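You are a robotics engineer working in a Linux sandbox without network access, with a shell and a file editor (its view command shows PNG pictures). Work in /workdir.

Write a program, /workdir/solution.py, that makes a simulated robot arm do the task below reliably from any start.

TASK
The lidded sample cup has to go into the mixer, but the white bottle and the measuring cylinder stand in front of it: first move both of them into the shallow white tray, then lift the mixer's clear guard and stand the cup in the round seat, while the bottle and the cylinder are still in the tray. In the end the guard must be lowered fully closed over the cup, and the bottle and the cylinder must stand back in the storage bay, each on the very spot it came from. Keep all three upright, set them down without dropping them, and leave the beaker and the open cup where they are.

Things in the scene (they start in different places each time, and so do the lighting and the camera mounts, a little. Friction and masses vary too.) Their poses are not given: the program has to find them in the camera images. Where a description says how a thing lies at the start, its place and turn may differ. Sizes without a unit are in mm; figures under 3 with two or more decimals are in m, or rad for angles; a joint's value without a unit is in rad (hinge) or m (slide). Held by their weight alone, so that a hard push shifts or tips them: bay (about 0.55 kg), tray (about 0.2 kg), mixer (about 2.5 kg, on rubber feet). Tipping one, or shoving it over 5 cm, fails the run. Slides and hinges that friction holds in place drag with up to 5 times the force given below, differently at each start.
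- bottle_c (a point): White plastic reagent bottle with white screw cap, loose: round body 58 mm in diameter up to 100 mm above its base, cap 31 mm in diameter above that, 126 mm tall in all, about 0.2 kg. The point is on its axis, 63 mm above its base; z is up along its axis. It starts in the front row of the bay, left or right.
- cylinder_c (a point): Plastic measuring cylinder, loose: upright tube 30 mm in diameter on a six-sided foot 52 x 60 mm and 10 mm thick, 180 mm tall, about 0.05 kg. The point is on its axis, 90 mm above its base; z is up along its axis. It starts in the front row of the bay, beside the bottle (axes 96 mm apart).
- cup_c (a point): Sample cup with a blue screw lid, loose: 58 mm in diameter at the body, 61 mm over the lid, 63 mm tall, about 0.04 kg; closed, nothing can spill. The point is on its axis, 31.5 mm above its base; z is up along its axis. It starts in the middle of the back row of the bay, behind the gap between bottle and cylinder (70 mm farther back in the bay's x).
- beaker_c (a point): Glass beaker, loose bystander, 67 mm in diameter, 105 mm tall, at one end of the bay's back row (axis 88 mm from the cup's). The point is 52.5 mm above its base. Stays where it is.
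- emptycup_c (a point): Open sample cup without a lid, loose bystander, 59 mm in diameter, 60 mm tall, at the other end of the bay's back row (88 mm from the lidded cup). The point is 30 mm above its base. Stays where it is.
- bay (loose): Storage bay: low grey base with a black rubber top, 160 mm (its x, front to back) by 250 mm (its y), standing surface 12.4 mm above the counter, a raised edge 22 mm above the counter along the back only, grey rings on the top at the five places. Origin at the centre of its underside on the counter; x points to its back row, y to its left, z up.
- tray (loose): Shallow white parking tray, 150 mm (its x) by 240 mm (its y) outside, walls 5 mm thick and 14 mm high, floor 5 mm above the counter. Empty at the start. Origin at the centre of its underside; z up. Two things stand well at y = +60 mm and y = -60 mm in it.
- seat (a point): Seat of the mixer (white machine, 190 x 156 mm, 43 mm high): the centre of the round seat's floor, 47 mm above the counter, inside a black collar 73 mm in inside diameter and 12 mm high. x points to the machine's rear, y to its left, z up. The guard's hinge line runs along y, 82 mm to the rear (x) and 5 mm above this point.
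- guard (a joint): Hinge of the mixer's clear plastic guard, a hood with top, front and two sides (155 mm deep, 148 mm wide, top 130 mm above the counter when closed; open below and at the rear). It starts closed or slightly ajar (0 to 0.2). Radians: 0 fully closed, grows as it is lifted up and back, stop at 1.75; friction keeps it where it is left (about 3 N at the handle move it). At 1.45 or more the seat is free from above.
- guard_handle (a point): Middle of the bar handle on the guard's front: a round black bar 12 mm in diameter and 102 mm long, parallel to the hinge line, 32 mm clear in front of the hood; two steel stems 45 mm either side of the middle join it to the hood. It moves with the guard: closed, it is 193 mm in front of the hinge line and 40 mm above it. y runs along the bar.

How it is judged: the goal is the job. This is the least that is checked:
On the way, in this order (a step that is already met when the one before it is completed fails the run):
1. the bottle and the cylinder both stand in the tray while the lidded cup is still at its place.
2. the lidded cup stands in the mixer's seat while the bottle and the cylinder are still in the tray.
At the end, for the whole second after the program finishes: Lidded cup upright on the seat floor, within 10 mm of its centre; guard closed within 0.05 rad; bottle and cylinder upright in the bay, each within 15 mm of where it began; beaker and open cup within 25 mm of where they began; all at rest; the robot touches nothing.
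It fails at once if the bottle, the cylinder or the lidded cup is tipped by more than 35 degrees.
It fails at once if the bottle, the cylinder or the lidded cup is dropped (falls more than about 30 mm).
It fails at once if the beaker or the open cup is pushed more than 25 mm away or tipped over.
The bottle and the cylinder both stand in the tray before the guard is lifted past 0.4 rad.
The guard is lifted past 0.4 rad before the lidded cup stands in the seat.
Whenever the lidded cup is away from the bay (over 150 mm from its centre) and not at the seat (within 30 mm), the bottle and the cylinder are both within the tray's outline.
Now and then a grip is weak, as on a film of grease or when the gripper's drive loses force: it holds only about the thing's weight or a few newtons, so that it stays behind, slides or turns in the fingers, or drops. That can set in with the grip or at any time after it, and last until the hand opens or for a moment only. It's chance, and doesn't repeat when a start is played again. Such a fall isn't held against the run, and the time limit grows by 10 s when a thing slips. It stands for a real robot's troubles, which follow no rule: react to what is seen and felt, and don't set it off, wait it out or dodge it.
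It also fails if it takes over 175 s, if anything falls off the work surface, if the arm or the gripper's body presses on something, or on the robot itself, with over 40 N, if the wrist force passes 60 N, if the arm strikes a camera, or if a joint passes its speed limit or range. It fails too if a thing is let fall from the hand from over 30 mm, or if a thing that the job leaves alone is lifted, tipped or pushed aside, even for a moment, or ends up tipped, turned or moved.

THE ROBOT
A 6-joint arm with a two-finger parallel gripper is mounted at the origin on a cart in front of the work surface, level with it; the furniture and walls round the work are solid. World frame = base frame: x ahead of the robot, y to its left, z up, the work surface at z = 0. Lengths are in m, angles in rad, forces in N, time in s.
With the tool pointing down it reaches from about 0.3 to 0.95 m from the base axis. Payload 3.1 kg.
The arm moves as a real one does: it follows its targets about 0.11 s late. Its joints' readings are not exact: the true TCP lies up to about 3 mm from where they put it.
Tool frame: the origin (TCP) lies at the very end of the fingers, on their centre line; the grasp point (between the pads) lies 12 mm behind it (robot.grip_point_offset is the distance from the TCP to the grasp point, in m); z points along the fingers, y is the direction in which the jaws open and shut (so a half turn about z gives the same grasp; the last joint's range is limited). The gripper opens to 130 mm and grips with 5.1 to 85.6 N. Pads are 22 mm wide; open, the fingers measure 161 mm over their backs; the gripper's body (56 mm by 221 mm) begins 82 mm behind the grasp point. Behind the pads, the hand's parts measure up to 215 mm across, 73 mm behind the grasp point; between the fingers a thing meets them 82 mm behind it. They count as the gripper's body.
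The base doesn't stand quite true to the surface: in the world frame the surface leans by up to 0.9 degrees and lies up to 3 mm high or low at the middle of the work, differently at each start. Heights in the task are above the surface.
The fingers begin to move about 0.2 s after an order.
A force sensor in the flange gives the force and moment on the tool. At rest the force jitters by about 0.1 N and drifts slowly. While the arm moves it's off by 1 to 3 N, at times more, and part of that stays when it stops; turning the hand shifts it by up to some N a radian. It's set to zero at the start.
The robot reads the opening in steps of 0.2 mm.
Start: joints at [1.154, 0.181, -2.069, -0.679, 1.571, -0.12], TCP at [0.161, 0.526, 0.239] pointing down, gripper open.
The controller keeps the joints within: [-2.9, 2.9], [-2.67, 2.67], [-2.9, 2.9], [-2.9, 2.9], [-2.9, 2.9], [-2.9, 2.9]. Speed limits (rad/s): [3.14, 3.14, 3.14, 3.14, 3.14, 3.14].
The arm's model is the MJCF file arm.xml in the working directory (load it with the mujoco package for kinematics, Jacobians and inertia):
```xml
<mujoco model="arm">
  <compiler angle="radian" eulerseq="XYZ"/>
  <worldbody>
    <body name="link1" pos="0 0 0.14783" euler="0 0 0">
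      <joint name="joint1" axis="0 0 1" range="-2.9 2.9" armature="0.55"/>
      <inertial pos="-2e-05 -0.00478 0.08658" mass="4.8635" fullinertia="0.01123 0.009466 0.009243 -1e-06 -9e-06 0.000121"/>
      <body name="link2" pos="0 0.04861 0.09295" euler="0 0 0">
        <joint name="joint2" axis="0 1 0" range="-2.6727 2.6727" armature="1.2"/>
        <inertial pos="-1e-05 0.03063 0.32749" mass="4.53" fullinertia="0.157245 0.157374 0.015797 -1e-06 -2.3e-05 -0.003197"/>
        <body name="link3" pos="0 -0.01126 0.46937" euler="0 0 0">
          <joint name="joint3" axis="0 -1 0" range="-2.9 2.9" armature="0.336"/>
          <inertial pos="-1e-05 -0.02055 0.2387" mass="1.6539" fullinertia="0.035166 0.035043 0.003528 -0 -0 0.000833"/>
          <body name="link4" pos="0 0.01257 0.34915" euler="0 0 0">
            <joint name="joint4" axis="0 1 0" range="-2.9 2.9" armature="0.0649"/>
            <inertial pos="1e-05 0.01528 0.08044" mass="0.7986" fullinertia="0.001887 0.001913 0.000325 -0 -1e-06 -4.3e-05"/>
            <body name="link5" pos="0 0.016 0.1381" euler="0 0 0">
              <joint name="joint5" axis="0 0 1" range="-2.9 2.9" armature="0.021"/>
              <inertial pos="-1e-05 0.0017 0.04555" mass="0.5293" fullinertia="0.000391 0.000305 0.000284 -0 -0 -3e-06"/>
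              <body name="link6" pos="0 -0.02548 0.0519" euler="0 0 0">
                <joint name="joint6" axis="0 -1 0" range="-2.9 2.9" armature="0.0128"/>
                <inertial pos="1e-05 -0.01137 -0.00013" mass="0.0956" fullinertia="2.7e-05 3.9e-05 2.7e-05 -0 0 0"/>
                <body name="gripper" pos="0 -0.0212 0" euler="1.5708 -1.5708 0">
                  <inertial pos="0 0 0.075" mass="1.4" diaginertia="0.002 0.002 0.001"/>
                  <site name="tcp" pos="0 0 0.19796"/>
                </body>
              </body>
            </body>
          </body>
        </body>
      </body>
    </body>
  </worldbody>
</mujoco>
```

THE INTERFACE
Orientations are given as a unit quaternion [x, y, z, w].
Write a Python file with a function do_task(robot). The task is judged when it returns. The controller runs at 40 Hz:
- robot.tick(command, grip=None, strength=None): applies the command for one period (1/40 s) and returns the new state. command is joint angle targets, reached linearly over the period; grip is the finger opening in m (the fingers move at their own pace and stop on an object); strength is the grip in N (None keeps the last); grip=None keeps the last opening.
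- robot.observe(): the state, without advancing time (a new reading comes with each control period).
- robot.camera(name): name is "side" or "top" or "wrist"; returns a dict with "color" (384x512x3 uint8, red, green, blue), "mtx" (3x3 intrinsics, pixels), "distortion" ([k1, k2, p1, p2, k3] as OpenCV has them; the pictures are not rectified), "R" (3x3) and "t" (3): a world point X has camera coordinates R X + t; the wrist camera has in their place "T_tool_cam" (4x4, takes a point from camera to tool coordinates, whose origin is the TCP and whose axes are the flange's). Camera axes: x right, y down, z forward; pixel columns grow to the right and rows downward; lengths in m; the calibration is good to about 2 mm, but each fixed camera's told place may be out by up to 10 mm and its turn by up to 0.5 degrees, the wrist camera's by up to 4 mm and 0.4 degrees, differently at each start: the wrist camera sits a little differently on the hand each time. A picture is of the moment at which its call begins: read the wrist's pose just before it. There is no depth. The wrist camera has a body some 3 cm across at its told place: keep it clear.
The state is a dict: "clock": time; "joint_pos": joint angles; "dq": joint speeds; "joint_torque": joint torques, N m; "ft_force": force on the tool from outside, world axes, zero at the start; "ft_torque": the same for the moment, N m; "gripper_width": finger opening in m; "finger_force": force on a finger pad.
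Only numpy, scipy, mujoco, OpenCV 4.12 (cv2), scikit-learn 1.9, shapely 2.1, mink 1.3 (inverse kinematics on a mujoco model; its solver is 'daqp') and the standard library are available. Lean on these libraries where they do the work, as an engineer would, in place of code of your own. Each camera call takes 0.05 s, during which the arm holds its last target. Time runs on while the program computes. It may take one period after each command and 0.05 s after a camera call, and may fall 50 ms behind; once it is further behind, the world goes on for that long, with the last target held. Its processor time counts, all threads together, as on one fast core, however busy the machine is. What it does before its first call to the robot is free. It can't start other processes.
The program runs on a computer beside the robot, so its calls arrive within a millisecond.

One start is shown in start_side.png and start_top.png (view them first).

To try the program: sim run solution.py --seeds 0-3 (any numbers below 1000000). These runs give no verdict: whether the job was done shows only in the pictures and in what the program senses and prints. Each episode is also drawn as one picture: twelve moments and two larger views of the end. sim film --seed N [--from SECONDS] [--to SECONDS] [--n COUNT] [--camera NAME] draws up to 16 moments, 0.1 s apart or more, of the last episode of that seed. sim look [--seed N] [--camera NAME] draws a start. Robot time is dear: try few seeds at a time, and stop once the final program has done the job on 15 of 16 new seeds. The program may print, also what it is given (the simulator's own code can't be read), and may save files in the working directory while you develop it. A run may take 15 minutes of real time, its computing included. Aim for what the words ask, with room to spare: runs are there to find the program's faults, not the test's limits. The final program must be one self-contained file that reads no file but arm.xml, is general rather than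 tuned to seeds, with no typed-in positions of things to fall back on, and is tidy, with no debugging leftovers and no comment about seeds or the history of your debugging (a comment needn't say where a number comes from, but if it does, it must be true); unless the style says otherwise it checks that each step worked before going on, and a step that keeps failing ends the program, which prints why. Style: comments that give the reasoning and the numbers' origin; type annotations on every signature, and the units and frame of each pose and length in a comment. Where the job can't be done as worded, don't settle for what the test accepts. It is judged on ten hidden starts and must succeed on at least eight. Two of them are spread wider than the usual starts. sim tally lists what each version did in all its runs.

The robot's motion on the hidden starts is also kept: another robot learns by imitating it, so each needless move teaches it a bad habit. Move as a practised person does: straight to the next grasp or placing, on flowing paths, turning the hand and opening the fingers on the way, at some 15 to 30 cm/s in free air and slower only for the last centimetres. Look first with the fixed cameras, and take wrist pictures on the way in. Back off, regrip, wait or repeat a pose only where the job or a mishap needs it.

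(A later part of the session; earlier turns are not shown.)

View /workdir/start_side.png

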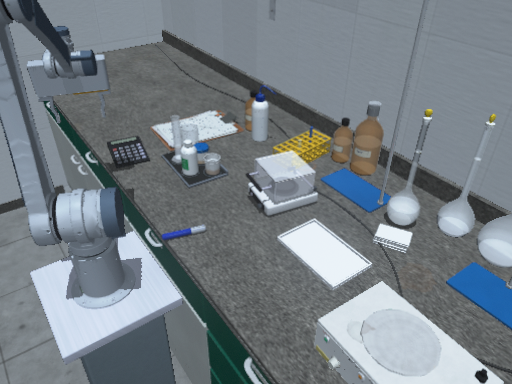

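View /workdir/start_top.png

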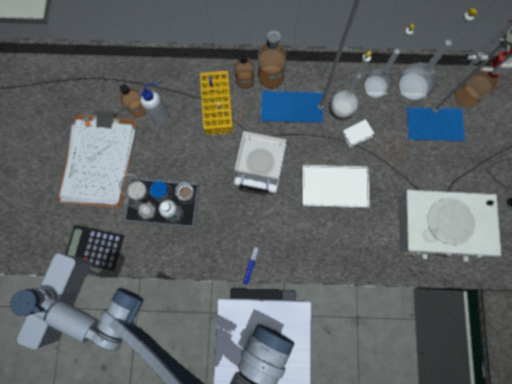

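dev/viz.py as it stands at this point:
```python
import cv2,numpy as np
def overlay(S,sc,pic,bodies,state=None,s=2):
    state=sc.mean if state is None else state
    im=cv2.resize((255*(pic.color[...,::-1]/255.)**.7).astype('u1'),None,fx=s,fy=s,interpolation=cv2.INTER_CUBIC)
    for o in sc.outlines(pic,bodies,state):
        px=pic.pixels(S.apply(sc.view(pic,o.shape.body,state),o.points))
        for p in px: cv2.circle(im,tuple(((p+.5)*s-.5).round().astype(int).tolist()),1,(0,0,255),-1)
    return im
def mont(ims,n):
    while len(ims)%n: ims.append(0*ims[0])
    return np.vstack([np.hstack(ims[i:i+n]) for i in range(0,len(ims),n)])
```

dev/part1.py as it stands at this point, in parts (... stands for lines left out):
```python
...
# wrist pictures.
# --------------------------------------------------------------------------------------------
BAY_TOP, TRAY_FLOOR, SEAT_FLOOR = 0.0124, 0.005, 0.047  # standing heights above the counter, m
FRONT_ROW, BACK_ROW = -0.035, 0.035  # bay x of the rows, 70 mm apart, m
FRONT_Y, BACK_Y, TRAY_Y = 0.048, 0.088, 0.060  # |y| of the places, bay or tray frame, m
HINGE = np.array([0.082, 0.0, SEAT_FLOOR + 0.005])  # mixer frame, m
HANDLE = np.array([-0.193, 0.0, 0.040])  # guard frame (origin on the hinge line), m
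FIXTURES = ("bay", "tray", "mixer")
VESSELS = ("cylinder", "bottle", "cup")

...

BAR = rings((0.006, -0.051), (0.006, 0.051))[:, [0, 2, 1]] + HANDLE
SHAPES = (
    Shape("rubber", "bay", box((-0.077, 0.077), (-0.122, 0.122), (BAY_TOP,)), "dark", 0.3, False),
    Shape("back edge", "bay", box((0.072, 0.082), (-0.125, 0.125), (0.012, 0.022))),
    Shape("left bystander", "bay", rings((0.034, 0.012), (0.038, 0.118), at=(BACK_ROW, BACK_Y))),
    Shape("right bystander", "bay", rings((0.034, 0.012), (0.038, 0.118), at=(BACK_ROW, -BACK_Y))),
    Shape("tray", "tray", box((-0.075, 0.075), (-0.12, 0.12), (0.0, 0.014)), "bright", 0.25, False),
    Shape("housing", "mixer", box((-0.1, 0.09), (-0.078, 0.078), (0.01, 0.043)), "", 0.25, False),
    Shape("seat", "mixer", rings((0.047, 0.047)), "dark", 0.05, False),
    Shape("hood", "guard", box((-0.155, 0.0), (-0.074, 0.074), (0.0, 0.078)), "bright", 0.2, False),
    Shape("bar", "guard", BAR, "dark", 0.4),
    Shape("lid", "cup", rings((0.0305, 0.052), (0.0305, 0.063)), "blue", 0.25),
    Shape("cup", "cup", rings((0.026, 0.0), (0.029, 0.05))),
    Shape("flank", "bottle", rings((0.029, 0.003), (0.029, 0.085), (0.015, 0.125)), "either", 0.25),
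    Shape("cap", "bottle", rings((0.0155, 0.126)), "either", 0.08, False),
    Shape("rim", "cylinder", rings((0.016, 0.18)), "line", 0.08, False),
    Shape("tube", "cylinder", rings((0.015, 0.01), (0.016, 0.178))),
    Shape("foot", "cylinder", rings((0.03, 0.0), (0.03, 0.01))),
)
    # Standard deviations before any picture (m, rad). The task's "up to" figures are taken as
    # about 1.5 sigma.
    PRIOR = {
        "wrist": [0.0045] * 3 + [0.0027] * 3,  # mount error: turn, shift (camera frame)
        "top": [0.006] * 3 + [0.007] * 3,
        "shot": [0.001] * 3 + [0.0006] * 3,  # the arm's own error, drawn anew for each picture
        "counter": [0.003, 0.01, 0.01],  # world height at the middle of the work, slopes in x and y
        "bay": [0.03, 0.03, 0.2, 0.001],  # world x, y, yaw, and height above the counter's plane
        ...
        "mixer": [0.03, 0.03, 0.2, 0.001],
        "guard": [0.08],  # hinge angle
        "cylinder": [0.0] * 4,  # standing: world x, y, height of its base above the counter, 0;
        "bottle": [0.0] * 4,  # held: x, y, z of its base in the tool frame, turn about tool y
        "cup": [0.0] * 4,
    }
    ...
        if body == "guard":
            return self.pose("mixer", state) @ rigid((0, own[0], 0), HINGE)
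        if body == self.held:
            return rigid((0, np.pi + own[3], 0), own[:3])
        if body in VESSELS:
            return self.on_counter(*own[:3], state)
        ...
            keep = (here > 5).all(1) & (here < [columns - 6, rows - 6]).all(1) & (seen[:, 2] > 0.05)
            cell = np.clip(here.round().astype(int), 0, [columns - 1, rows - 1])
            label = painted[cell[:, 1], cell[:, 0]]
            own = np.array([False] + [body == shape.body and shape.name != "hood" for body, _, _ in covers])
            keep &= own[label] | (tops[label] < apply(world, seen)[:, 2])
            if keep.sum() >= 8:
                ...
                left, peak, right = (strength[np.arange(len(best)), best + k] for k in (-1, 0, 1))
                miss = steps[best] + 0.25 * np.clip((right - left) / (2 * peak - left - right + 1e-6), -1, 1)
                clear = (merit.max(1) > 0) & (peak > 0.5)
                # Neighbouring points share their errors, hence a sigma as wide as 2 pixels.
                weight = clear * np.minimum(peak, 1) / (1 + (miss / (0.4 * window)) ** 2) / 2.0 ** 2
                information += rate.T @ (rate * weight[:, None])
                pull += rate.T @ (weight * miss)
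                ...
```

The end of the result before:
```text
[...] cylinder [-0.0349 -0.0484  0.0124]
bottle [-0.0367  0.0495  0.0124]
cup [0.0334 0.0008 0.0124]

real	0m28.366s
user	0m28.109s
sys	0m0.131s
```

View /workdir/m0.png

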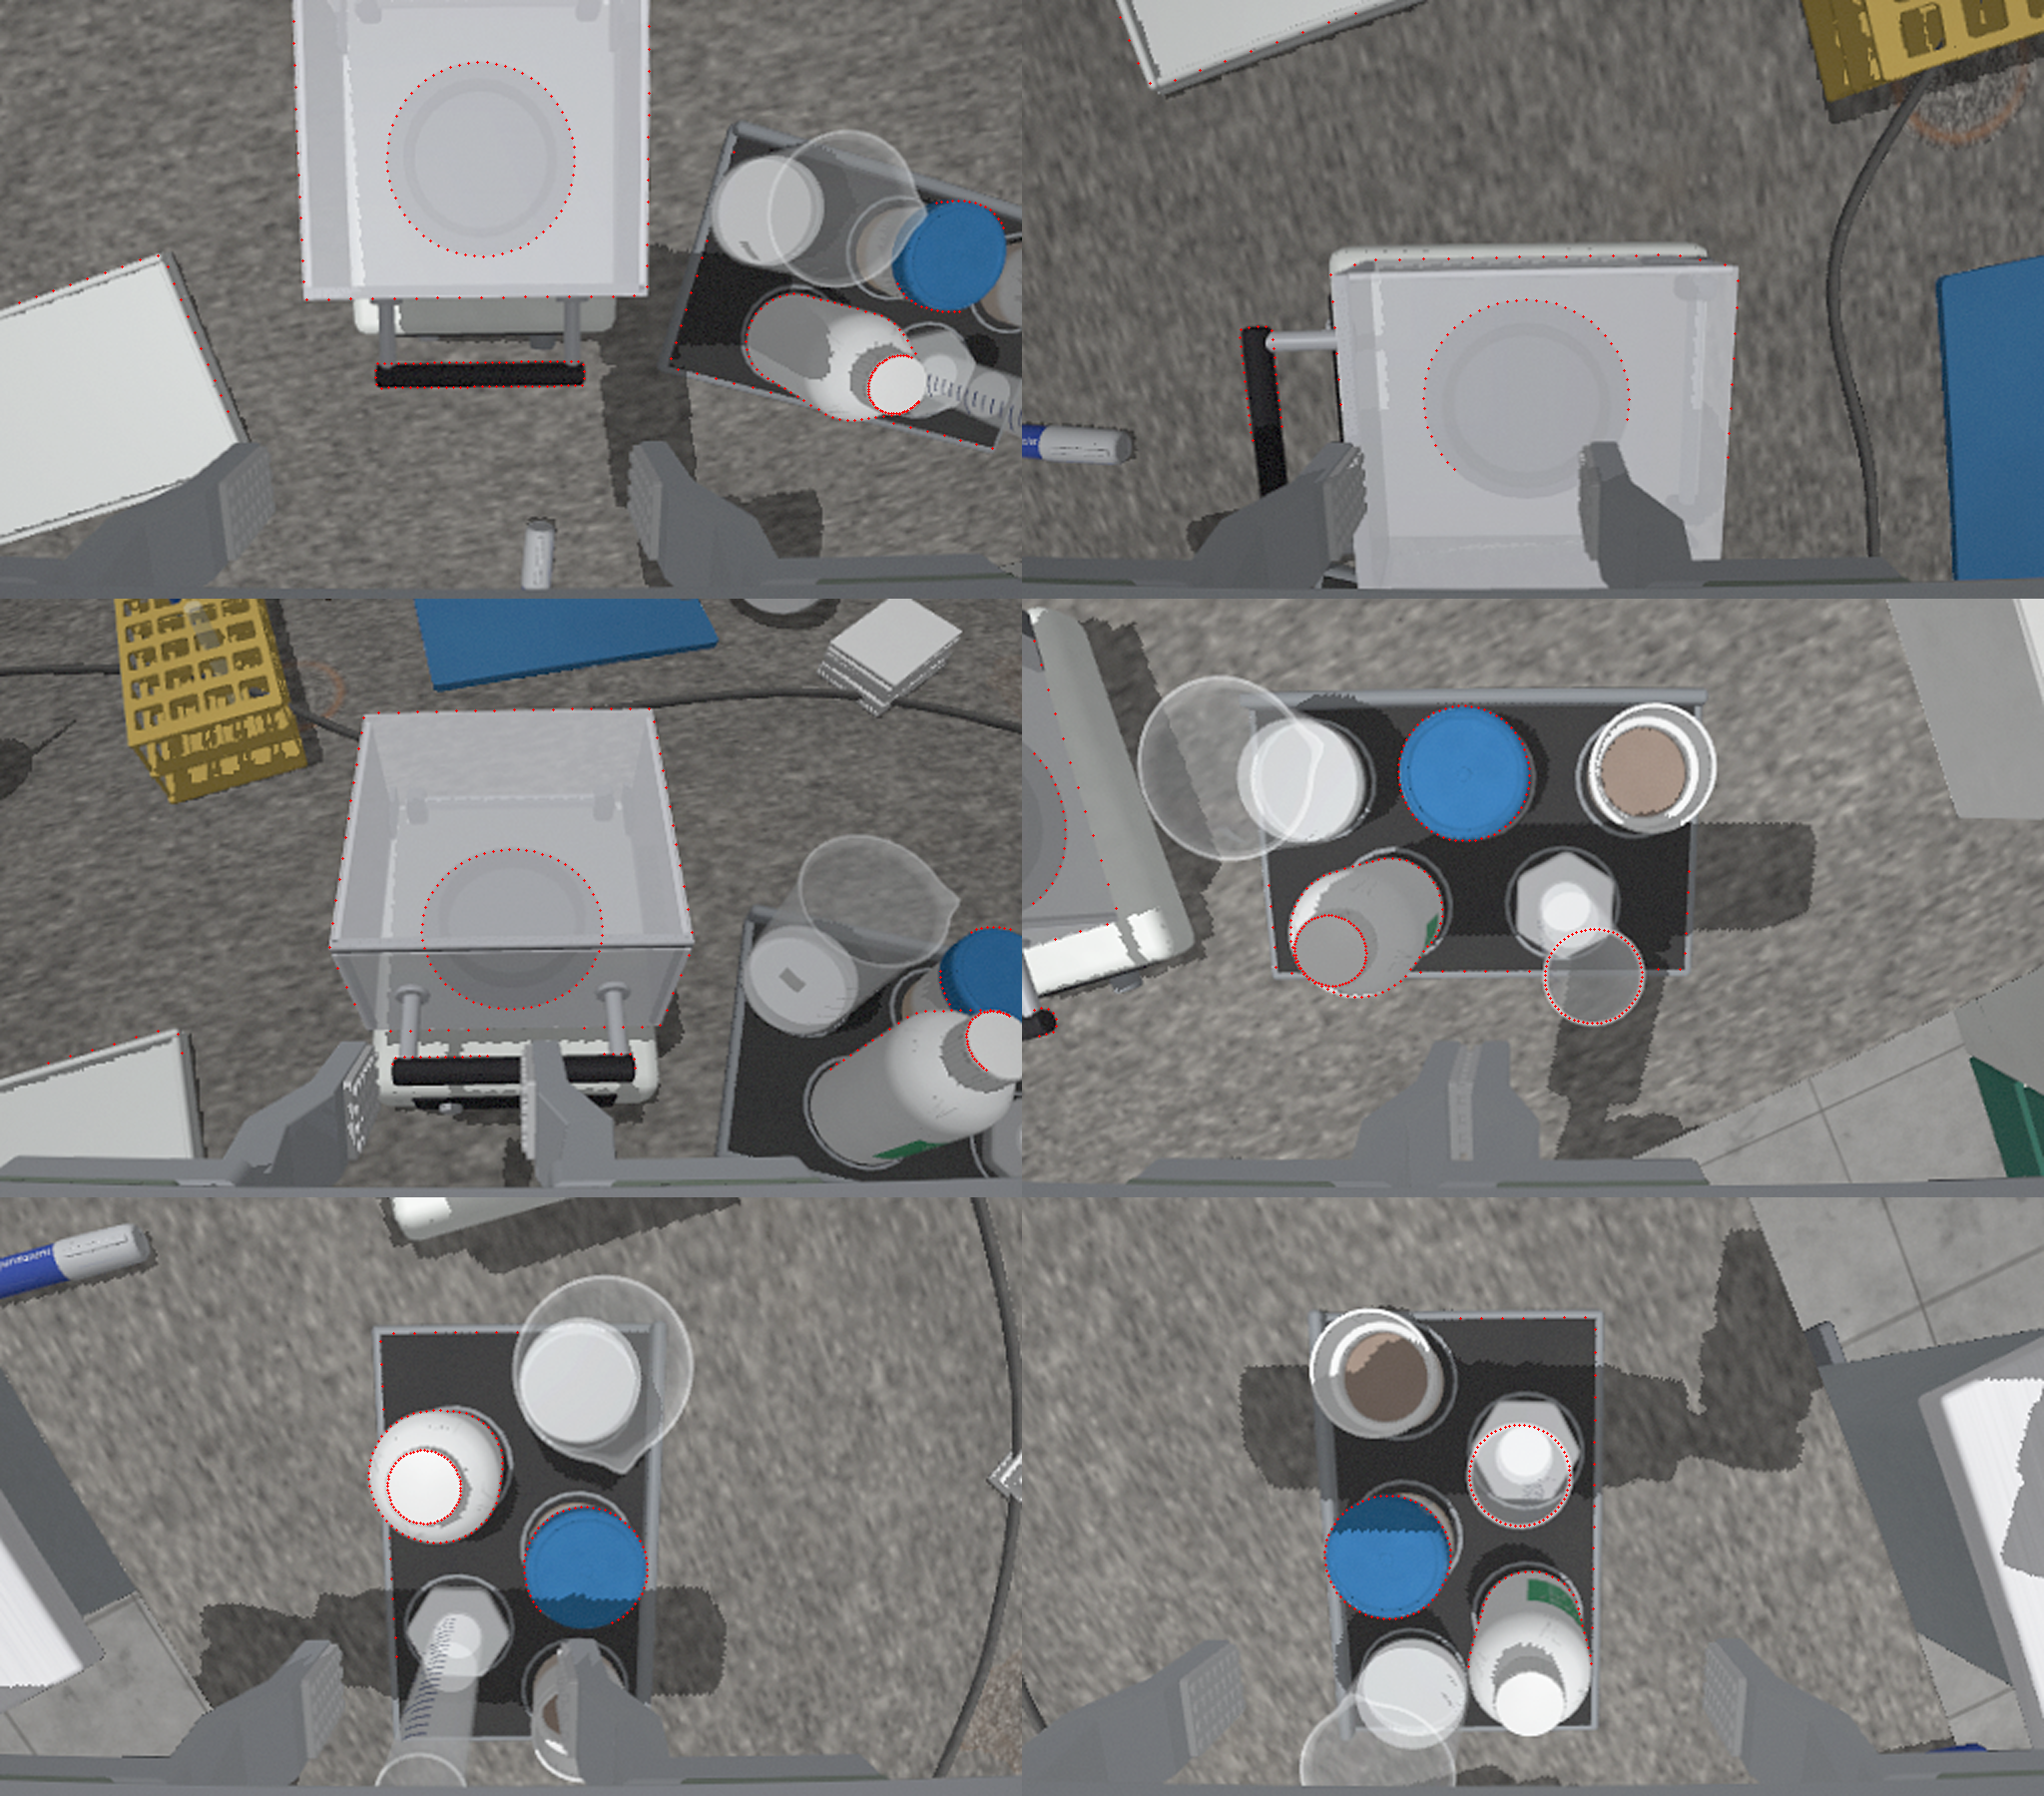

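```bash
cd /workdir; python - <<'E'
s=open('dev/part1.py').read()
for a,b in [("box((-0.077, 0.077), (-0.122, 0.122)","box((-0.0745, 0.0745), (-0.12, 0.12)"),
("box((-0.075, 0.075), (-0.12, 0.12), (0.0, 0.014))","box((-0.0745, 0.0745), (-0.119, 0.119), (0.0, 0.014))"),
('''    Shape("housing", "mixer", box((-0.1, 0.09), (-0.078, 0.078), (0.01, 0.043)), "", 0.25, False),\n''',''),
("rings((0.047, 0.047))","rings((0.0524, 0.0435))"),("box((-0.155, 0.0), (-0.074, 0.074), (0.0, 0.078))","box((-0.155, -0.011), (-0.074, 0.074), (0.0, 0.0775))"),
("rings((0.0305, 0.052), (0.0305, 0.063))","rings((0.0303, 0.051), (0.0303, 0.063))"),("(0.029, 0.085)","(0.029, 0.088)"),("rings((0.0155, 0.126))","rings((0.0142, 0.126))"),
("rings((0.016, 0.18))","rings((0.0151, 0.1805))"),("(0.016, 0.178)","(0.015, 0.178)"),("-0.035, 0.035  # bay x of the rows, 70 mm apart, m","-0.0355, 0.0345  # bay x of the rows (seen), m"),
("            return rigid((0, np.pi + own[3], 0), own[:3])","            return rigid((0, np.pi + own[3], 0), (*own[:2], -GRIP_POINT)) @ rigid(shift=(0, 0, -own[2]))"),
("# held: x, y, z of its base in the tool frame, turn about tool y","# held: tool x, y of its axis, the pads' height on it, turn about tool y"),
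("FIXTURES = (","GRIP_POINT = 0.012  # the middle of the pads lies this far behind the TCP, m\nFIXTURES = ("),
(' and shape.name != "hood"',''),
("[0.0045] * 3 + [0.0027] * 3","[0.005] * 3 + [0.0027] * 3"),("[0.001] * 3 + [0.0006] * 3","[0.0007] * 3 + [0.0005] * 3"),
("Neighbouring points share their errors, hence a sigma as wide as 2 pixels.","Neighbouring points share their errors, hence a sigma as wide as 1.5 pixels."),("/ 2.0 ** 2","/ 1.5 ** 2")]:
    assert a in s,a; s=s.replace(a,b)
open('dev/part1.py','w').write(s)
E
cat > dev/part2.py <<'E'


# --------------------------------------------------------------------------------------------
# Moving. A hand pose is (x, y, z, yaw, lean_x, lean_y): the TCP in the world (m), the heading
# of the tool's x axis (the camera's side), and a rotation vector about world x and y that leans
# the hand away from pointing straight down (rad).
# --------------------------------------------------------------------------------------------
PERIOD = 1 / 40  # s
JOINT_SPEED = 2.2  # cap on commanded joint speed, 70 % of the limit, rad/s
FREE_SPEED, CARRY_SPEED, TOUCH_SPEED = 0.29, 0.24, 0.02  # m/s
TURN_SPEED = 1.6  # rad/s
ACCELERATION = 0.7  # m/s^2


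def hand_frame(pose: Array) -> Array:
    """4x4 tool pose in the world (m) of a hand pose."""
    return rigid((pose[4], pose[5], 0), pose[:3]) @ rigid((0, 0, pose[3])) @ rigid((np.pi, 0, 0))


def smoothstep(u: Array) -> Array:
    """Rises from 0 to 1 as u does, starting and ending level."""
    u = np.clip(u, 0, 1)
    return u * u * (3 - 2 * u)


class Arm:
    """The robot, driven in hand poses."""

    def __init__(self, robot: Any) -> None:
        model = mujoco.MjModel.from_xml_path("arm.xml")
        self.target, self.sensed = mink.Configuration(model), mink.Configuration(model)
        self.reach = mink.FrameTask("tcp", "site", position_cost=1.0, orientation_cost=0.3)
        self.limits = [mink.ConfigurationLimit(model, min_distance_from_limits=0.03)]
        self.robot = robot
        self.state = robot.observe()
        self.target.update(np.array(self.state["joint_pos"]))
        tool = self.tool()
        yaw = np.arctan2(tool[1, 0], tool[0, 0])
        self.pose = np.array([*tool[:3, 3], yaw, tool[1, 2], -tool[0, 2]])  # as last commanded
        self.opening, self.strength = self.width, 20.0  # as last ordered, m and N
        self.forces = [np.array(self.state["ft_force"])]  # one for each period, world, N

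    @property
    def width(self) -> float:
        """Measured opening of the fingers, m."""
        return self.state["gripper_width"]

    def tool(self) -> Array:
        """Measured 4x4 tool pose in the world, m."""
        self.sensed.update(np.array(self.state["joint_pos"]))
        return self.sensed.get_transform_frame_to_world("tcp", "site").as_matrix()

    def step(self, pose: Optional[Array] = None) -> None:
        """Command a hand pose (None: the last) for one period, or more if the joints need longer."""
        before = self.target.q
        if pose is not None:
            self.pose = pose.copy()
            self.reach.set_target(mink.SE3.from_matrix(hand_frame(pose)))
            for _ in range(3):
                speed = mink.solve_ik(self.target, [self.reach], 1.0, "daqp", 1e-7, limits=self.limits)
                self.target.integrate_inplace(speed, 1.0)
            if np.linalg.norm(self.reach.compute_error(self.target)[:3]) > 0.01:
                raise Failure(f"the arm cannot reach {pose[:3].round(3)}")
        change = self.target.q - before
        periods = max(1, int(np.ceil(np.abs(change).max() / (JOINT_SPEED * PERIOD))))
        for k in range(1, periods + 1):
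            self.state = self.robot.tick(before + change * k / periods, self.opening, self.strength)
            self.forces.append(np.array(self.state["ft_force"]))

    def wait(self, done: Callable[[], bool], limit: float) -> bool:
        """Hold still until `done`, for at most `limit` s. Returns whether it came about."""
        for _ in range(round(limit / PERIOD)):
            if done():
                return True
            self.step()
        return done()

    def picture(self) -> Picture:
        """A wrist picture, with the tool pose read just before it."""
        self.state = self.robot.observe()
        tool, width = self.tool(), self.width
        return Picture(self.robot.camera("wrist"), tool, width)


@dataclass(frozen=True)
class Obstacle:
    """An upright block standing on the counter, with rounded corners."""
    frame: Array  # 4x4 world pose of the middle of its footprint, m
    half: tuple[float, float]  # half length of its straight sides along the frame's x and y, m
    radius: float  # of its corners, m
    height: float  # m


def clearance(poses: Array, parts: Array, obstacles: Sequence[Obstacle]) -> Array:
    """Gap (m) between the hand at poses (..., 6) and the nearest obstacle. Each part is an upright
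    post: (tool x, y, z of its lower end, radius), m. Gaps in height count double, being better known."""
    poses, parts = poses.astype(np.float32)[..., None], parts.astype(np.float32)
    x, y, z, yaw, lean_x, lean_y = np.moveaxis(poses, -2, 0)
    cos, sin = np.cos(yaw), np.sin(yaw)
    dx, dy, dz = cos * parts[:, 0] + sin * parts[:, 1], sin * parts[:, 0] - cos * parts[:, 1], -parts[:, 2]
    x, y, z = x + dx + lean_y * dz, y + dy - lean_x * dz, z + dz + lean_x * dy - lean_y * dx
    gap = np.full(x.shape, 1.0, np.float32)
    for obstacle in obstacles:
        (cos, _, _, ox), (sin, _, _, oy), (_, _, _, oz) = obstacle.frame[:3].tolist()
        dx, dy = x - ox, y - oy
        u = np.maximum(np.abs(cos * dx + sin * dy) - obstacle.half[0], 0)
        v = np.maximum(np.abs(cos * dy - sin * dx) - obstacle.half[1], 0)
        aside = np.sqrt(u * u + v * v) - obstacle.radius - parts[:, 3]
        gap = np.minimum(gap, np.maximum(aside, 2 * (z - oz - obstacle.height)))
    return gap.min(-1)


@dataclass(frozen=True)
class End:
    """One end of a move."""
    pose: Array  # hand pose
    straight: float  # length run along the fingers' direction there, m
    front: float = np.pi  # world heading of the open side of the fixture there, rad


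def curve_basis(samples: int) -> Array:
    """Weights (samples, 6) of the six control points of a clamped cubic B-spline."""
    return BSpline(np.r_[0, 0, 0, np.linspace(0, 1, 4), 1, 1, 1], np.eye(6), 3)(np.linspace(0, 1, samples))


COARSE_BASIS, FINE_BASIS = curve_basis(30), curve_basis(150)


def plan(start: End, goal: End, parts: Array, obstacles: Sequence[Obstacle], floor: float,
         height_cost: float) -> Array:
    """Hand poses (n, 6) along the cheapest curve. The TCP travels no lower than world z `floor` (m);
    each metre of height above that costs `height_cost` metres of path."""
    ends = (start, goal)
    backs = [-hand_frame(end.pose)[:3, 2] for end in ends]
    clear = [end.pose[:3] + back * end.straight for end, back in zip(ends, backs)]
    highest = max(clear[0][2], clear[1][2], floor)
    levels = np.r_[floor, highest + np.array([0, 0.03, 0.06, 0.1, 0.15, 0.22])]
    detours = (0, 0.06, 0.12, 0.2)
    level, rise, inset, *detour = np.array(list(product(levels, (0.012, 0.05), (0.03, 0.3), detours, detours))).T
    halves = []
    for k, end in enumerate(ends):
        lifted = clear[k] + backs[k] * rise[:, None] * min(1.0, end.straight / 0.005)
        bend = (lifted + (clear[1 - k] - clear[k]) * inset[:, None] * [1, 1, 0]
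                + detour[k][:, None] * [np.cos(end.front), np.sin(end.front), 0])
        bend[:, 2] = np.maximum(lifted[:, 2], level)
        halves.append([np.broadcast_to(clear[k], lifted.shape), lifted, bend])
    controls = np.stack(halves[0] + halves[1][::-1], 1)

    def along(points: Array) -> tuple[Array, Array]:
        """Hand poses on curves (..., n, 3; world, m), turning in mid-way, and the steps' lengths (m)."""
        steps = np.linalg.norm(np.diff(points, axis=-2, prepend=points[..., :1, :]), axis=-1)
        run = np.cumsum(steps, -1)
        turned = smoothstep((run / (run[..., -1:] + 1e-9) - 0.08) / 0.8)[..., None]
        return np.concatenate([points, start.pose[3:] + turned * (goal.pose[3:] - start.pose[3:])], -1), steps

    poses, steps = along(COARSE_BASIS @ controls)
    gap = clearance(poses, parts, obstacles)
    # Nearer the base than 0.33 m, the arm runs out of elbow range.
    cramped = np.maximum(0.33 - np.hypot(poses[..., 0], poses[..., 1]), 0)
    cost = (steps * (1 + 20 * (np.maximum(0.035 - gap, 0) / 0.035) ** 2 + 200 * cramped)).sum(1)
    cost += height_cost * (steps * np.maximum(poses[..., 2] - floor, 0)).sum(1) / steps.sum(1)
    allowed = min(0.004, gap[0, 0] - 0.002, gap[0, -1] - 0.002)
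    cost[gap.min(1) < allowed] = np.inf
    if np.isinf(cost.min()):
        raise Failure(f"no clear path to {goal.pose[:3].round(3)}")
    curve = along(FINE_BASIS @ controls[cost.argmin()])[0]
    return np.vstack([np.linspace(start.pose, curve[0], 20), curve, np.linspace(curve[-1], goal.pose, 40)])


def timed(path: Array, speed: float, creep: float = 0.0) -> tuple[Array, Array]:
    """A path's hand poses for each period, and the distance (m) left at each. It runs from rest to
    rest at up to `speed` (m/s), easing off on the way in; the last `creep` m go at touching speed."""
    steps = np.linalg.norm(np.diff(path, axis=0) * [1, 1, 1, *[speed / TURN_SPEED] * 3], axis=1)
    run = np.r_[0, np.cumsum(steps)]
    at = np.linspace(0, run[-1], max(int(run[-1] / 0.001), 4))
    points = np.stack([np.interp(at, run, column) for column in path.T], 1)
    ds = max(at[1], 1e-9)
    bend = np.linalg.norm(np.gradient(np.gradient(gaussian_filter1d(points[:, :3], 4, 0, mode="nearest"),
                                                  ds, axis=0), ds, axis=0), axis=1)
    left = run[-1] - at
    limit = np.minimum(speed, np.sqrt(1.5 * ACCELERATION / np.maximum(bend, 1e-6)))
    limit = np.minimum(limit, (TOUCH_SPEED if creep else 0.05) + 4.0 * np.maximum(left - creep, 0))
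    limit[[0, -1]] = 0
    # The fastest profile under the limit with bounded acceleration: v^2 changes by at most 2 a ds.
    ramp = 2 * ACCELERATION * at
    square = np.minimum(np.minimum.accumulate(limit ** 2 - ramp) + ramp,
                        np.minimum.accumulate((limit ** 2 + ramp)[::-1])[::-1] - ramp)
    pace = np.sqrt(np.maximum(square, 0))
    clock = np.r_[0, np.cumsum(2 * ds / (pace[1:] + pace[:-1] + 1e-9))]
    done = np.interp(np.arange(-PERIOD, clock[-1] + 2 * PERIOD, PERIOD), clock, at)
    done = gaussian_filter1d(done, 1.5, mode="nearest")
    done[-1] = run[-1]
    return np.stack([np.interp(done, at, column) for column in points.T], 1), run[-1] - done
E
cat > dev/part3.py <<'E'


# --------------------------------------------------------------------------------------------
# The job
# --------------------------------------------------------------------------------------------
@dataclass(frozen=True)
class Grip:
    """How a vessel is taken from above."""
    pads_at: float  # height of the pads' middle above its base, m
    width: float  # its diameter there, m
    opening: float  # of the fingers, going in and out, m
    strength: float  # N
    radius: float  # its greatest, m
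    height: float  # m
    top: str  # the shape that shows best from above


GRIPS = {
    "cylinder": Grip(0.150, 0.030, 0.062, 20.0, 0.030, 0.180, "rim"),
    "bottle": Grip(0.117, 0.031, 0.060, 30.0, 0.029, 0.126, "cap"),
    "cup": Grip(0.050, 0.061, 0.088, 20.0, 0.031, 0.063, "lid"),
}
CARRY_HEIGHT = 0.036  # of a carried vessel's base above the counter: 22 mm over the tray's wall, m
BAR_DEPTH, BAR_OPENING, BAR_STRENGTH = 0.015, 0.036, 25.0  # bar behind the TCP (m), opening (m), grip (N)
GUARD_OPEN = 1.62  # between 1.45 (seat free) and the stop at 1.75, rad
ATTEMPTS = 4


class Slip(Exception):
    """The thing in the fingers has moved in them or left them."""


class Job:
    """The task's steps, on top of the arm and the estimate of the scene."""

    def __init__(self, robot: Any) -> None:
        self.arm, self.scene = Arm(robot), Scene()
        self.bottle_side = survey(self.scene, Picture(robot.camera("top")))
        self.exit = 0.0  # how far the hand must back out straight from where it is, m
        self.front = np.pi  # world heading of the open side of the fixture the hand is at, rad

    # ---- looking ----

    def look(self, *bodies: str, reach: float = 0.0, picture: Optional[Picture] = None) -> Fit:
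        """Refine the bodies from a wrist picture; the first of them is sought as far off as it may be."""
        scene, picture = self.scene, picture or self.arm.picture()
        free = scene.slot[bodies[0]][:2]
        reach = max(reach, 3 * np.sqrt(scene.cov[free, free].max()))
        start = scene.search(picture, bodies, free, grid(*[(reach, 0.002)] * 2)) if reach > 0.004 else None
        fit = scene.fit(picture, bodies, start)
        if fit.share() > 0.5:
            scene.accept(fit)
        return fit

    # ---- moving ----

    def obstacles(self) -> list[Obstacle]:
        """Everything in the work area that the hand or its load must clear."""
        scene = self.scene
        bay, mixer = scene.pose("bay"), scene.pose("mixer")
        found = [Obstacle(bay, (0.08, 0.125), 0, BAY_TOP), Obstacle(scene.pose("tray"), (0.075, 0.12), 0, 0.014),
                 Obstacle(mixer @ rigid(shift=(-0.005, 0, 0)), (0.1, 0.078), 0, 0.043),
                 Obstacle(mixer, (0, 0), 0.043, SEAT_FLOOR + 0.012)]
        # Either end of the back row may hold the beaker (105 mm tall, with a spout).
        found += [Obstacle(bay @ rigid(shift=(BACK_ROW, y, 0)), (0, 0), 0.038, BAY_TOP + 0.105) for y in (-BACK_Y, BACK_Y)]
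        swing = rigid((0, scene["guard"][0], 0), HINGE)
        for shape in SHAPES:
            if shape.body == "guard":
                corners = apply(swing, shape.vertices)
                low, high = corners.min(0), corners.max(0)
                found.append(Obstacle(mixer @ rigid(shift=((low[0] + high[0]) / 2, 0, 0)),
                                      ((high[0] - low[0]) / 2, high[1]), 0, high[2]))
        for vessel, grip in GRIPS.items():
            if vessel != scene.held:
                found += [Obstacle(scene.pose(vessel), (0, 0), grip.width / 2, grip.height),
                          Obstacle(scene.pose(vessel), (0, 0), grip.radius, {"bottle": 0.1}.get(vessel, 0.01))]
        return found

    def parts(self) -> Array:
        """The hand and its load as upright posts: (tool x, y, z of the lower end, radius), m."""
        finger = max(self.arm.opening, self.arm.width if self.scene.held else 0) / 2 + 0.007
        parts = [(0, -finger, 0, 0.011), (0, finger, 0, 0.011), (0.069, 0.02, -0.16, 0.025)]
        parts += [(0, y, -0.085, 0.033) for y in np.linspace(-0.085, 0.085, 5)]
        if self.scene.held:
            parts.append((0, 0, self.scene[self.scene.held][2] - GRIP_POINT, GRIPS[self.scene.held].radius))
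        return np.array(parts)

    def follow(self, path: Array, speed: float, goal: Optional[Callable[[], Array]] = None,
               looks: Sequence[tuple[float, Callable[[], Any]]] = (), creep: float = 0.0,
               stop: Callable[[float], bool] = lambda left: False) -> bool:
        """Run along a path of hand poses at up to `speed` (m/s). Each look is called when its distance
        (m) is left; the path then bends over to the new `goal`. Returns whether `stop`, which is
        given the distance left, ended it early."""
        poses, left = timed(path, speed, creep)
        aim, looks = path[-1], sorted(looks, key=lambda look: -look[0])
        for k in range(len(poses)):
            self.arm.step(poses[k])
            if stop(left[k]):
                return True
            if looks and left[k] <= looks[0][0]:
                looks.pop(0)[1]()
                if goal is not None:
                    change, aim = goal() - aim, goal()
                    periods = max(min(0.6 * (len(poses) - k), 24), 1)
                    poses[k:] += smoothstep(np.arange(len(poses) - k) / periods)[:, None] * change
        return False

    def route(self, goal: Array, straight: float, front: float) -> Array:
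        """Hand poses from here to `goal`, coming in `straight` (m) at a fixture open to heading `front`."""
        held = self.scene.held
        floor = self.scene.on_counter(*(goal[:2] + self.arm.pose[:2]) / 2, 0)[2, 3]
        floor += CARRY_HEIGHT + self.scene[held][2] - GRIP_POINT if held else 0.08
        path = plan(End(self.arm.pose, self.exit, self.front), End(goal, straight, front), self.parts(),
                    self.obstacles(), floor, 4.0 if held else 0.0)
        self.front = front
        return path

    def heading(self, fixture: str) -> float:
        """World heading of a fixture's x axis, rad."""
        return self.scene[fixture][2]

    def sideways(self, heading: float, at: Array) -> float:
        """The hand's yaw (rad) with the jaws along `heading` at world `at` (m): of the two, the one that
        needs less turning and keeps the last joint well within its range."""
        bearing = np.arctan2(at[1], at[0])
        options = [yaw for yaw in (heading + np.pi / 2, heading - np.pi / 2) if abs(yaw - bearing) < 2.7]
        return min(options, key=lambda yaw: abs(yaw - self.arm.pose[3]))

    def upright(self, point: Array, yaw: float) -> Array:
        """Hand pose square to the counter with the TCP at `point` (world, m) and the given yaw (rad)."""
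        _, slope_x, slope_y = self.scene["counter"]
        return np.array([*point, yaw, slope_y, -slope_x])

    def close(self, width: float, strength: float) -> bool:
        """Close the fingers with `strength` (N). Returns whether they stopped on something `width` (m) wide."""
        arm = self.arm
        arm.opening, arm.strength = 0.0, strength
        before, widths = arm.width, []

        def stopped() -> bool:
            widths.append(arm.width)
            return len(widths) > 3 and arm.width < before - 0.003 and np.ptp(widths[-3:]) < 0.0005

        arm.wait(stopped, 1.5)
        return abs(arm.width - width) < 0.005

    def release(self, opening: float) -> None:
        """Open the fingers to `opening` (m), and wait until they are clear of what they held."""
        clear = min(self.arm.width + 0.008, opening - 0.002)
        self.arm.opening = opening
        if not self.arm.wait(lambda: self.arm.width > clear, 2.0):
            raise Failure("the fingers do not open")

    # ---- vessels ----

    def pick(self, vessel: str, fixture: str, looks: Sequence[tuple[float, Callable[[], Any]]]) -> bool:
        """Go to a vessel standing at a fixture and grip it, jaws front to back."""
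        scene, arm, grip = self.scene, self.arm, GRIPS[vessel]
        yaw = self.sideways(self.heading(fixture), scene[vessel])

        def goal() -> Array:
            return self.upright(apply(scene.pose(vessel), np.array([0, 0, grip.pads_at - GRIP_POINT])), yaw)

        overlap = grip.height - grip.pads_at + GRIP_POINT
        path = self.route_open(goal(), overlap + 0.01, self.heading(fixture) + np.pi, grip.opening)
        self.follow(path, FREE_SPEED, goal, looks + [(self.length(path) - self.exit - 0.02, lambda: setattr(arm, "opening", grip.opening))])
        self.exit = overlap
        if not self.close(grip.width, grip.strength):
            return False
        base = apply(np.linalg.inv(arm.tool()), scene.pose(vessel)[:3, 3])
        scene.held = vessel
        scene.reset(vessel, [base[0], 0, base[2] + GRIP_POINT, 0], [0.002, 0.0004, 0.002, 0.01])
        self.look(vessel, reach=0.005)
        self.exit = 0.008
        return True

    def route_open(self, goal, straight, front, opening):
        old, self.arm.opening = self.arm.opening, opening
        p = self.route(goal, straight, front)
        self.arm.opening = old
        return p

    def length(self, path):
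        return np.linalg.norm(np.diff(path[:, :3], axis=0), axis=1).sum()

    def check_hold(self):
        scene = self.scene
        picture = self.arm.picture()
        scene.loosen(scene.held, [0.0005, 0.0001, 0.005, 0.02])
        fit = scene.fit(picture, [scene.held], scene.search(picture, [scene.held], scene.slot[scene.held][2:3], grid((0.03, 0.001))))
        if fit.share() > .5:
            scene.accept(fit)
        return picture

    def put(self, place: Callable[[], Array], yaw: float, fixture: str) -> None:
        scene, arm, vessel = self.scene, self.arm, self.scene.held
        grip = GRIPS[vessel]
        press = 0.007

        def goal() -> Array:
            pose = self.upright(place(), yaw)
            pose[:3] -= hand_frame(pose)[:3, :3] @ [scene[vessel][0], 0, scene[vessel][2] - GRIP_POINT - press]
            return pose

        def landed(left: float) -> bool:
            if arm.width < grip.width - 0.006:
                raise Slip
            return left < 0.035 and arm.forces[-1][2] - np.median(arm.forces[-12:-3], 0)[2] > 3.0

        path = self.route(goal(), press + (0.022 if fixture == "mixer" else 0.01), self.heading(fixture) + np.pi)
        L = self.length(path)
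        bodies = {"mixer": ("mixer", "guard"), "tray": ("tray",), "bay": ("bay",)}[fixture]
        both = lambda: self.look(*bodies, picture=self.check_hold())
        touched = self.follow(path, CARRY_SPEED, goal, [(L - 0.03, self.check_hold), (0.16, both), (0.06, both)], press + 0.002, landed)
        tool = arm.tool()
        print(vessel, "touched", touched, "height err", tool[2, 3] - goal()[2] - press, scene[vessel])
        rest = arm.pose.copy()
        rest[2] = tool[2, 3] + 0.0003
        arm.step(rest)
        self.release(grip.opening)
        base = apply(arm.tool(), scene.pose(vessel)[:3, 3])
        self.exit = grip.height - scene[vessel][2] + GRIP_POINT - 0.01
        scene.held = None
        scene.reset(vessel, [*base[:2], base[2] - scene.on_counter(*base[:2], 0)[2, 3], 0], [0.0015, 0.0015, 0.001, 0])

    # ---- guard ----

    def at_handle(self, angle: float, yaw: float, stretch: float = 0.0) -> Array:
        scene = self.scene
        guard = scene.pose("mixer") @ rigid((0, angle, 0), HINGE)
        bar = apply(guard, HANDLE * (1 + stretch / np.linalg.norm(HANDLE)))
        pose = self.upright(bar, yaw)
        pose[4:] += guard[:2, 1] * np.interp(angle, (0, GUARD_OPEN), (-0.3, 0.15))
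        pose[:3] += hand_frame(pose)[:3, 2] * BAR_DEPTH
        return pose

    def swing(self, to: float, looks) -> None:
        scene, arm = self.scene, self.arm
        yaw = self.sideways(self.heading("mixer"), scene["mixer"])
        goal = lambda: self.at_handle(scene["guard"][0], yaw)
        path = self.route_open(goal(), 0.035, self.heading("mixer") + np.pi, BAR_OPENING)
        self.follow(path, FREE_SPEED, goal, looks + [(self.length(path) - self.exit - 0.02, lambda: setattr(arm, "opening", BAR_OPENING))])
        arm.wait(lambda: False, 0.1)
        zero = np.mean(arm.forces[-2:], 0)
        print("bar", self.close(0.012, BAR_STRENGTH), arm.width, scene["guard"])
        radius = np.linalg.norm(HANDLE)
        a0 = scene["guard"][0]
        arc = np.linspace(a0, to if to else -0.035, 200)
        flat = np.zeros((200, 6)); flat[:, 0] = arc * radius
        poses, left = timed(flat, 0.17, 0.0 if to else 0.011)
        stretch = 0.0
        along = []
        for angle, l in zip(poses[:, 0] / radius, left):
            arm.step(self.at_handle(angle, yaw, stretch))
            guard = scene.pose("mixer") @ rigid((0, angle, 0), HINGE)
            out = guard[:3, :3] @ HANDLE / radius
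            force = arm.forces[-1] - zero
            pull = force @ out
            stretch += PERIOD * 0.002 * (pull - np.clip(pull, -3, 3))
            along.append(force @ np.cross(guard[:3, 1], out))
            LOG.append((angle, stretch, pull, along[-1], force @ guard[:3, 1], arm.width))
            if arm.width < 0.006:
                raise Slip
            if not to and l < 0.02 and along[-1] - np.median(along[-16:-4]) > 5:
                print("closed at", angle)
                arm.step(self.at_handle(angle + 0.008, yaw, stretch))
                break
        self.release(BAR_OPENING)
        scene.reset("guard", [to], [0.03])
        self.exit = 0.022

    def run(self) -> None:
        scene, arm = self.scene, self.arm
        at_bay = lambda: self.look("bay", *VESSELS)
        at_mixer = lambda: self.look("mixer", "guard")
        far = 1 if scene["tray"][1] > scene["bay"][1] else -1
        home, yaws = {}, {}
        for vessel, side in (("cylinder", far), ("bottle", -far)):
            assert self.pick(vessel, "bay", [(0.2, at_bay), (0.14, at_bay), (0.085, at_bay)])
            home[vessel] = apply(arm.tool(), scene.pose(vessel)[:3, 3])
            yaws[vessel] = arm.pose[3]
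            self.put(lambda: apply(scene.pose("tray"), np.array([0, side * TRAY_Y, TRAY_FLOOR])), self.sideways(self.heading("tray"), scene["tray"]), "tray")
        self.swing(GUARD_OPEN, [(0.15, at_mixer), (0.08, at_mixer)])
        assert self.pick("cup", "bay", [(1, lambda: None), (0.3, at_mixer), (0.14, at_bay), (0.08, at_bay)])
        self.put(lambda: apply(scene.pose("mixer"), np.array([0, 0, SEAT_FLOOR])), self.heading("mixer"), "mixer")
        self.swing(0.0, [(0.2, lambda: self.look("mixer", "guard", "cup")), (0.08, at_mixer)])
        for vessel in ("bottle", "cylinder"):
            at = lambda: self.look(vessel, "tray")
            assert self.pick(vessel, "tray", [(0.14, at), (0.085, at)])
            self.put(lambda: home[vessel], yaws[vessel], "bay")
        self.follow(np.linspace(arm.pose, arm.pose + [0, 0, 0.1, 0, 0, 0], 20), FREE_SPEED)
        at_bay()
        for v in home: print(v, scene.pose(v)[:3, 3] - home[v])

LOG = []
def do_task(robot: Any) -> None:
    Job(robot).run()
E
cat > dev/wrap.py <<'E'

# ---- development wrapper ----
import pickle as _pk, time as _tm, traceback as _tb
_REC=dict(ticks=[],shots=[],fits=[],tops=[])
class _R:
    def __init__(s,r): s.r=r; s.st=None; s.grip_point_offset=r.grip_point_offset
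    def observe(s): s.st=s.r.observe(); return s.st
    def tick(s,c,grip=None,strength=None):
        s.st=s.r.tick(c,grip,strength); _REC['ticks'].append(dict(s.st,cmd=np.array(c),grip=grip,strength=strength)); return s.st
    def camera(s,n):
        c=s.r.camera(n); _REC['shots'].append((n,s.st['clock'],c)); return c
_fit=Scene.fit
def _f(self,picture,bodies,*a,**k):
    r=_fit(self,picture,bodies,*a,**k)
    i=[j for j,s in enumerate(_REC['shots']) if s[2]['color'] is picture.color][0]
    _REC['fits'].append(dict(shot=i,tool=picture.tool,opening=picture.opening,bodies=tuple(bodies),before=self.mean.copy(),cov=self.cov.copy(),state=r.state.copy(),matched=r.matched,held=self.held,middle=self.middle.copy()))
    return r
Scene.fit=_f
_do=do_task
def do_task(robot):
    try: _do(_R(robot))
    except BaseException: print(_tb.format_exc()[-900:])
    finally:
        _REC['log']=globals().get('LOG')
        import zlib
        c=_REC['shots'][0][2]; n='data/run_%04x_%d.pkl'%(zlib.crc32(np.round(c['t'],3).tobytes())&0xffff,_tm.time()%100000)
        _pk.dump(_REC,open(n,'wb')); print(n)
E
cat > dev/build.sh <<'E'
cat dev/part1.py dev/part2.py dev/part3.py > solution.py; cat solution.py dev/wrap.py > dev/logged.py
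E
cat > dev/show.py <<'E'
import sys;sys.path[:0]=['dev','.']
import solution as S,pickle,numpy as np,cv2
from viz import *
np.set_printoptions(precision=4,suppress=True,linewidth=220)
R=pickle.load(open(sys.argv[1],'rb'));t0,t1=(float(sys.argv[2]),float(sys.argv[3])) if len(sys.argv)>2 else (0,999)
ims=[]
for f in R['fits']:
    n,t,c=R['shots'][f['shot']]
    if not t0<=t<=t1: continue
    sc=S.Scene();sc.mean=f['state'];sc.held=f['held'];sc.middle=f['middle'];p=S.Picture(c,f['tool'],f['opening'])
    b=f['bodies'][0];sl=sc.slot[b]
    print(f'{t:5.1f}',b,sc[b],'d',((f['state']-f['before'])[sl]*1e3).round(1),'g%.3f'%sc['guard'][0],'w',(sc['wrist']*1e3).round(1),' '.join(f'{k}:{a}/{n}' for k,(a,n) in f['matched'].items()))
    s=2 if t1-t0<8 else 1
    im=overlay(S,sc,p,f['bodies'],s=s)[:300*s].copy();cv2.putText(im,f'{t:.1f} {b}',(5,20),0,.6,(0,255,255),2);ims.append(im)
n=2 if s==2 else 4;m=6 if s==2 else 24
for k in range(0,len(ims),m): cv2.imwrite(f'm{k//m}.png',mont(ims[k:k+m],n))
E
sh dev/build.sh; sim run dev/logged.py --seeds 0
```

```text
seed 0: ran (49.45 s, 0.05 s of it while the program computed)
  peaks (forces smoothed over 0.04 s; joint_speed as a share of its limit): {'wrist_N': 15.87, 'joint_speed': 0.6}
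  printed:
    cylinder touched True height err -0.0013643995037627638 [7.26959808e-05 0.00000000e+00 1.50360652e-01 0.00000000e+00]
    bottle touched True height err -0.0027671816566197877 [-7.22563749e-04 -8.78604564e-06  1.17911030e-01  1.97110283e-03]
    bar True 0.011349999999999999 [0.09733268]
    cup touched True height err -0.0012416900899460343 [0.00029017 0.00012435 0.05010605 0.00283711]
    bar True 0.011349999999999999 [1.62792484]
    closed at -0.017391754602611744
    bottle touched True height err 0.001224274594152564 [-7.79769421e-04 -7.29661217e-05  1.17710484e-01 -1.94530408e-03]
    cylinder touched True height err 0.002059323846342504 [-0.00029596  0.          0.15039056  0.        ]
    cylinder [ 4.14743267e-04 -1.39429195e-05  1.28302839e-03]
    bottle [2.64538731e-04 2.55890706e-05 4.79896414e-04]
    data/run_e749_14454.pkl
seed 0 drawn, picture: /workdir/pics/film_5_0.png
1 run
```

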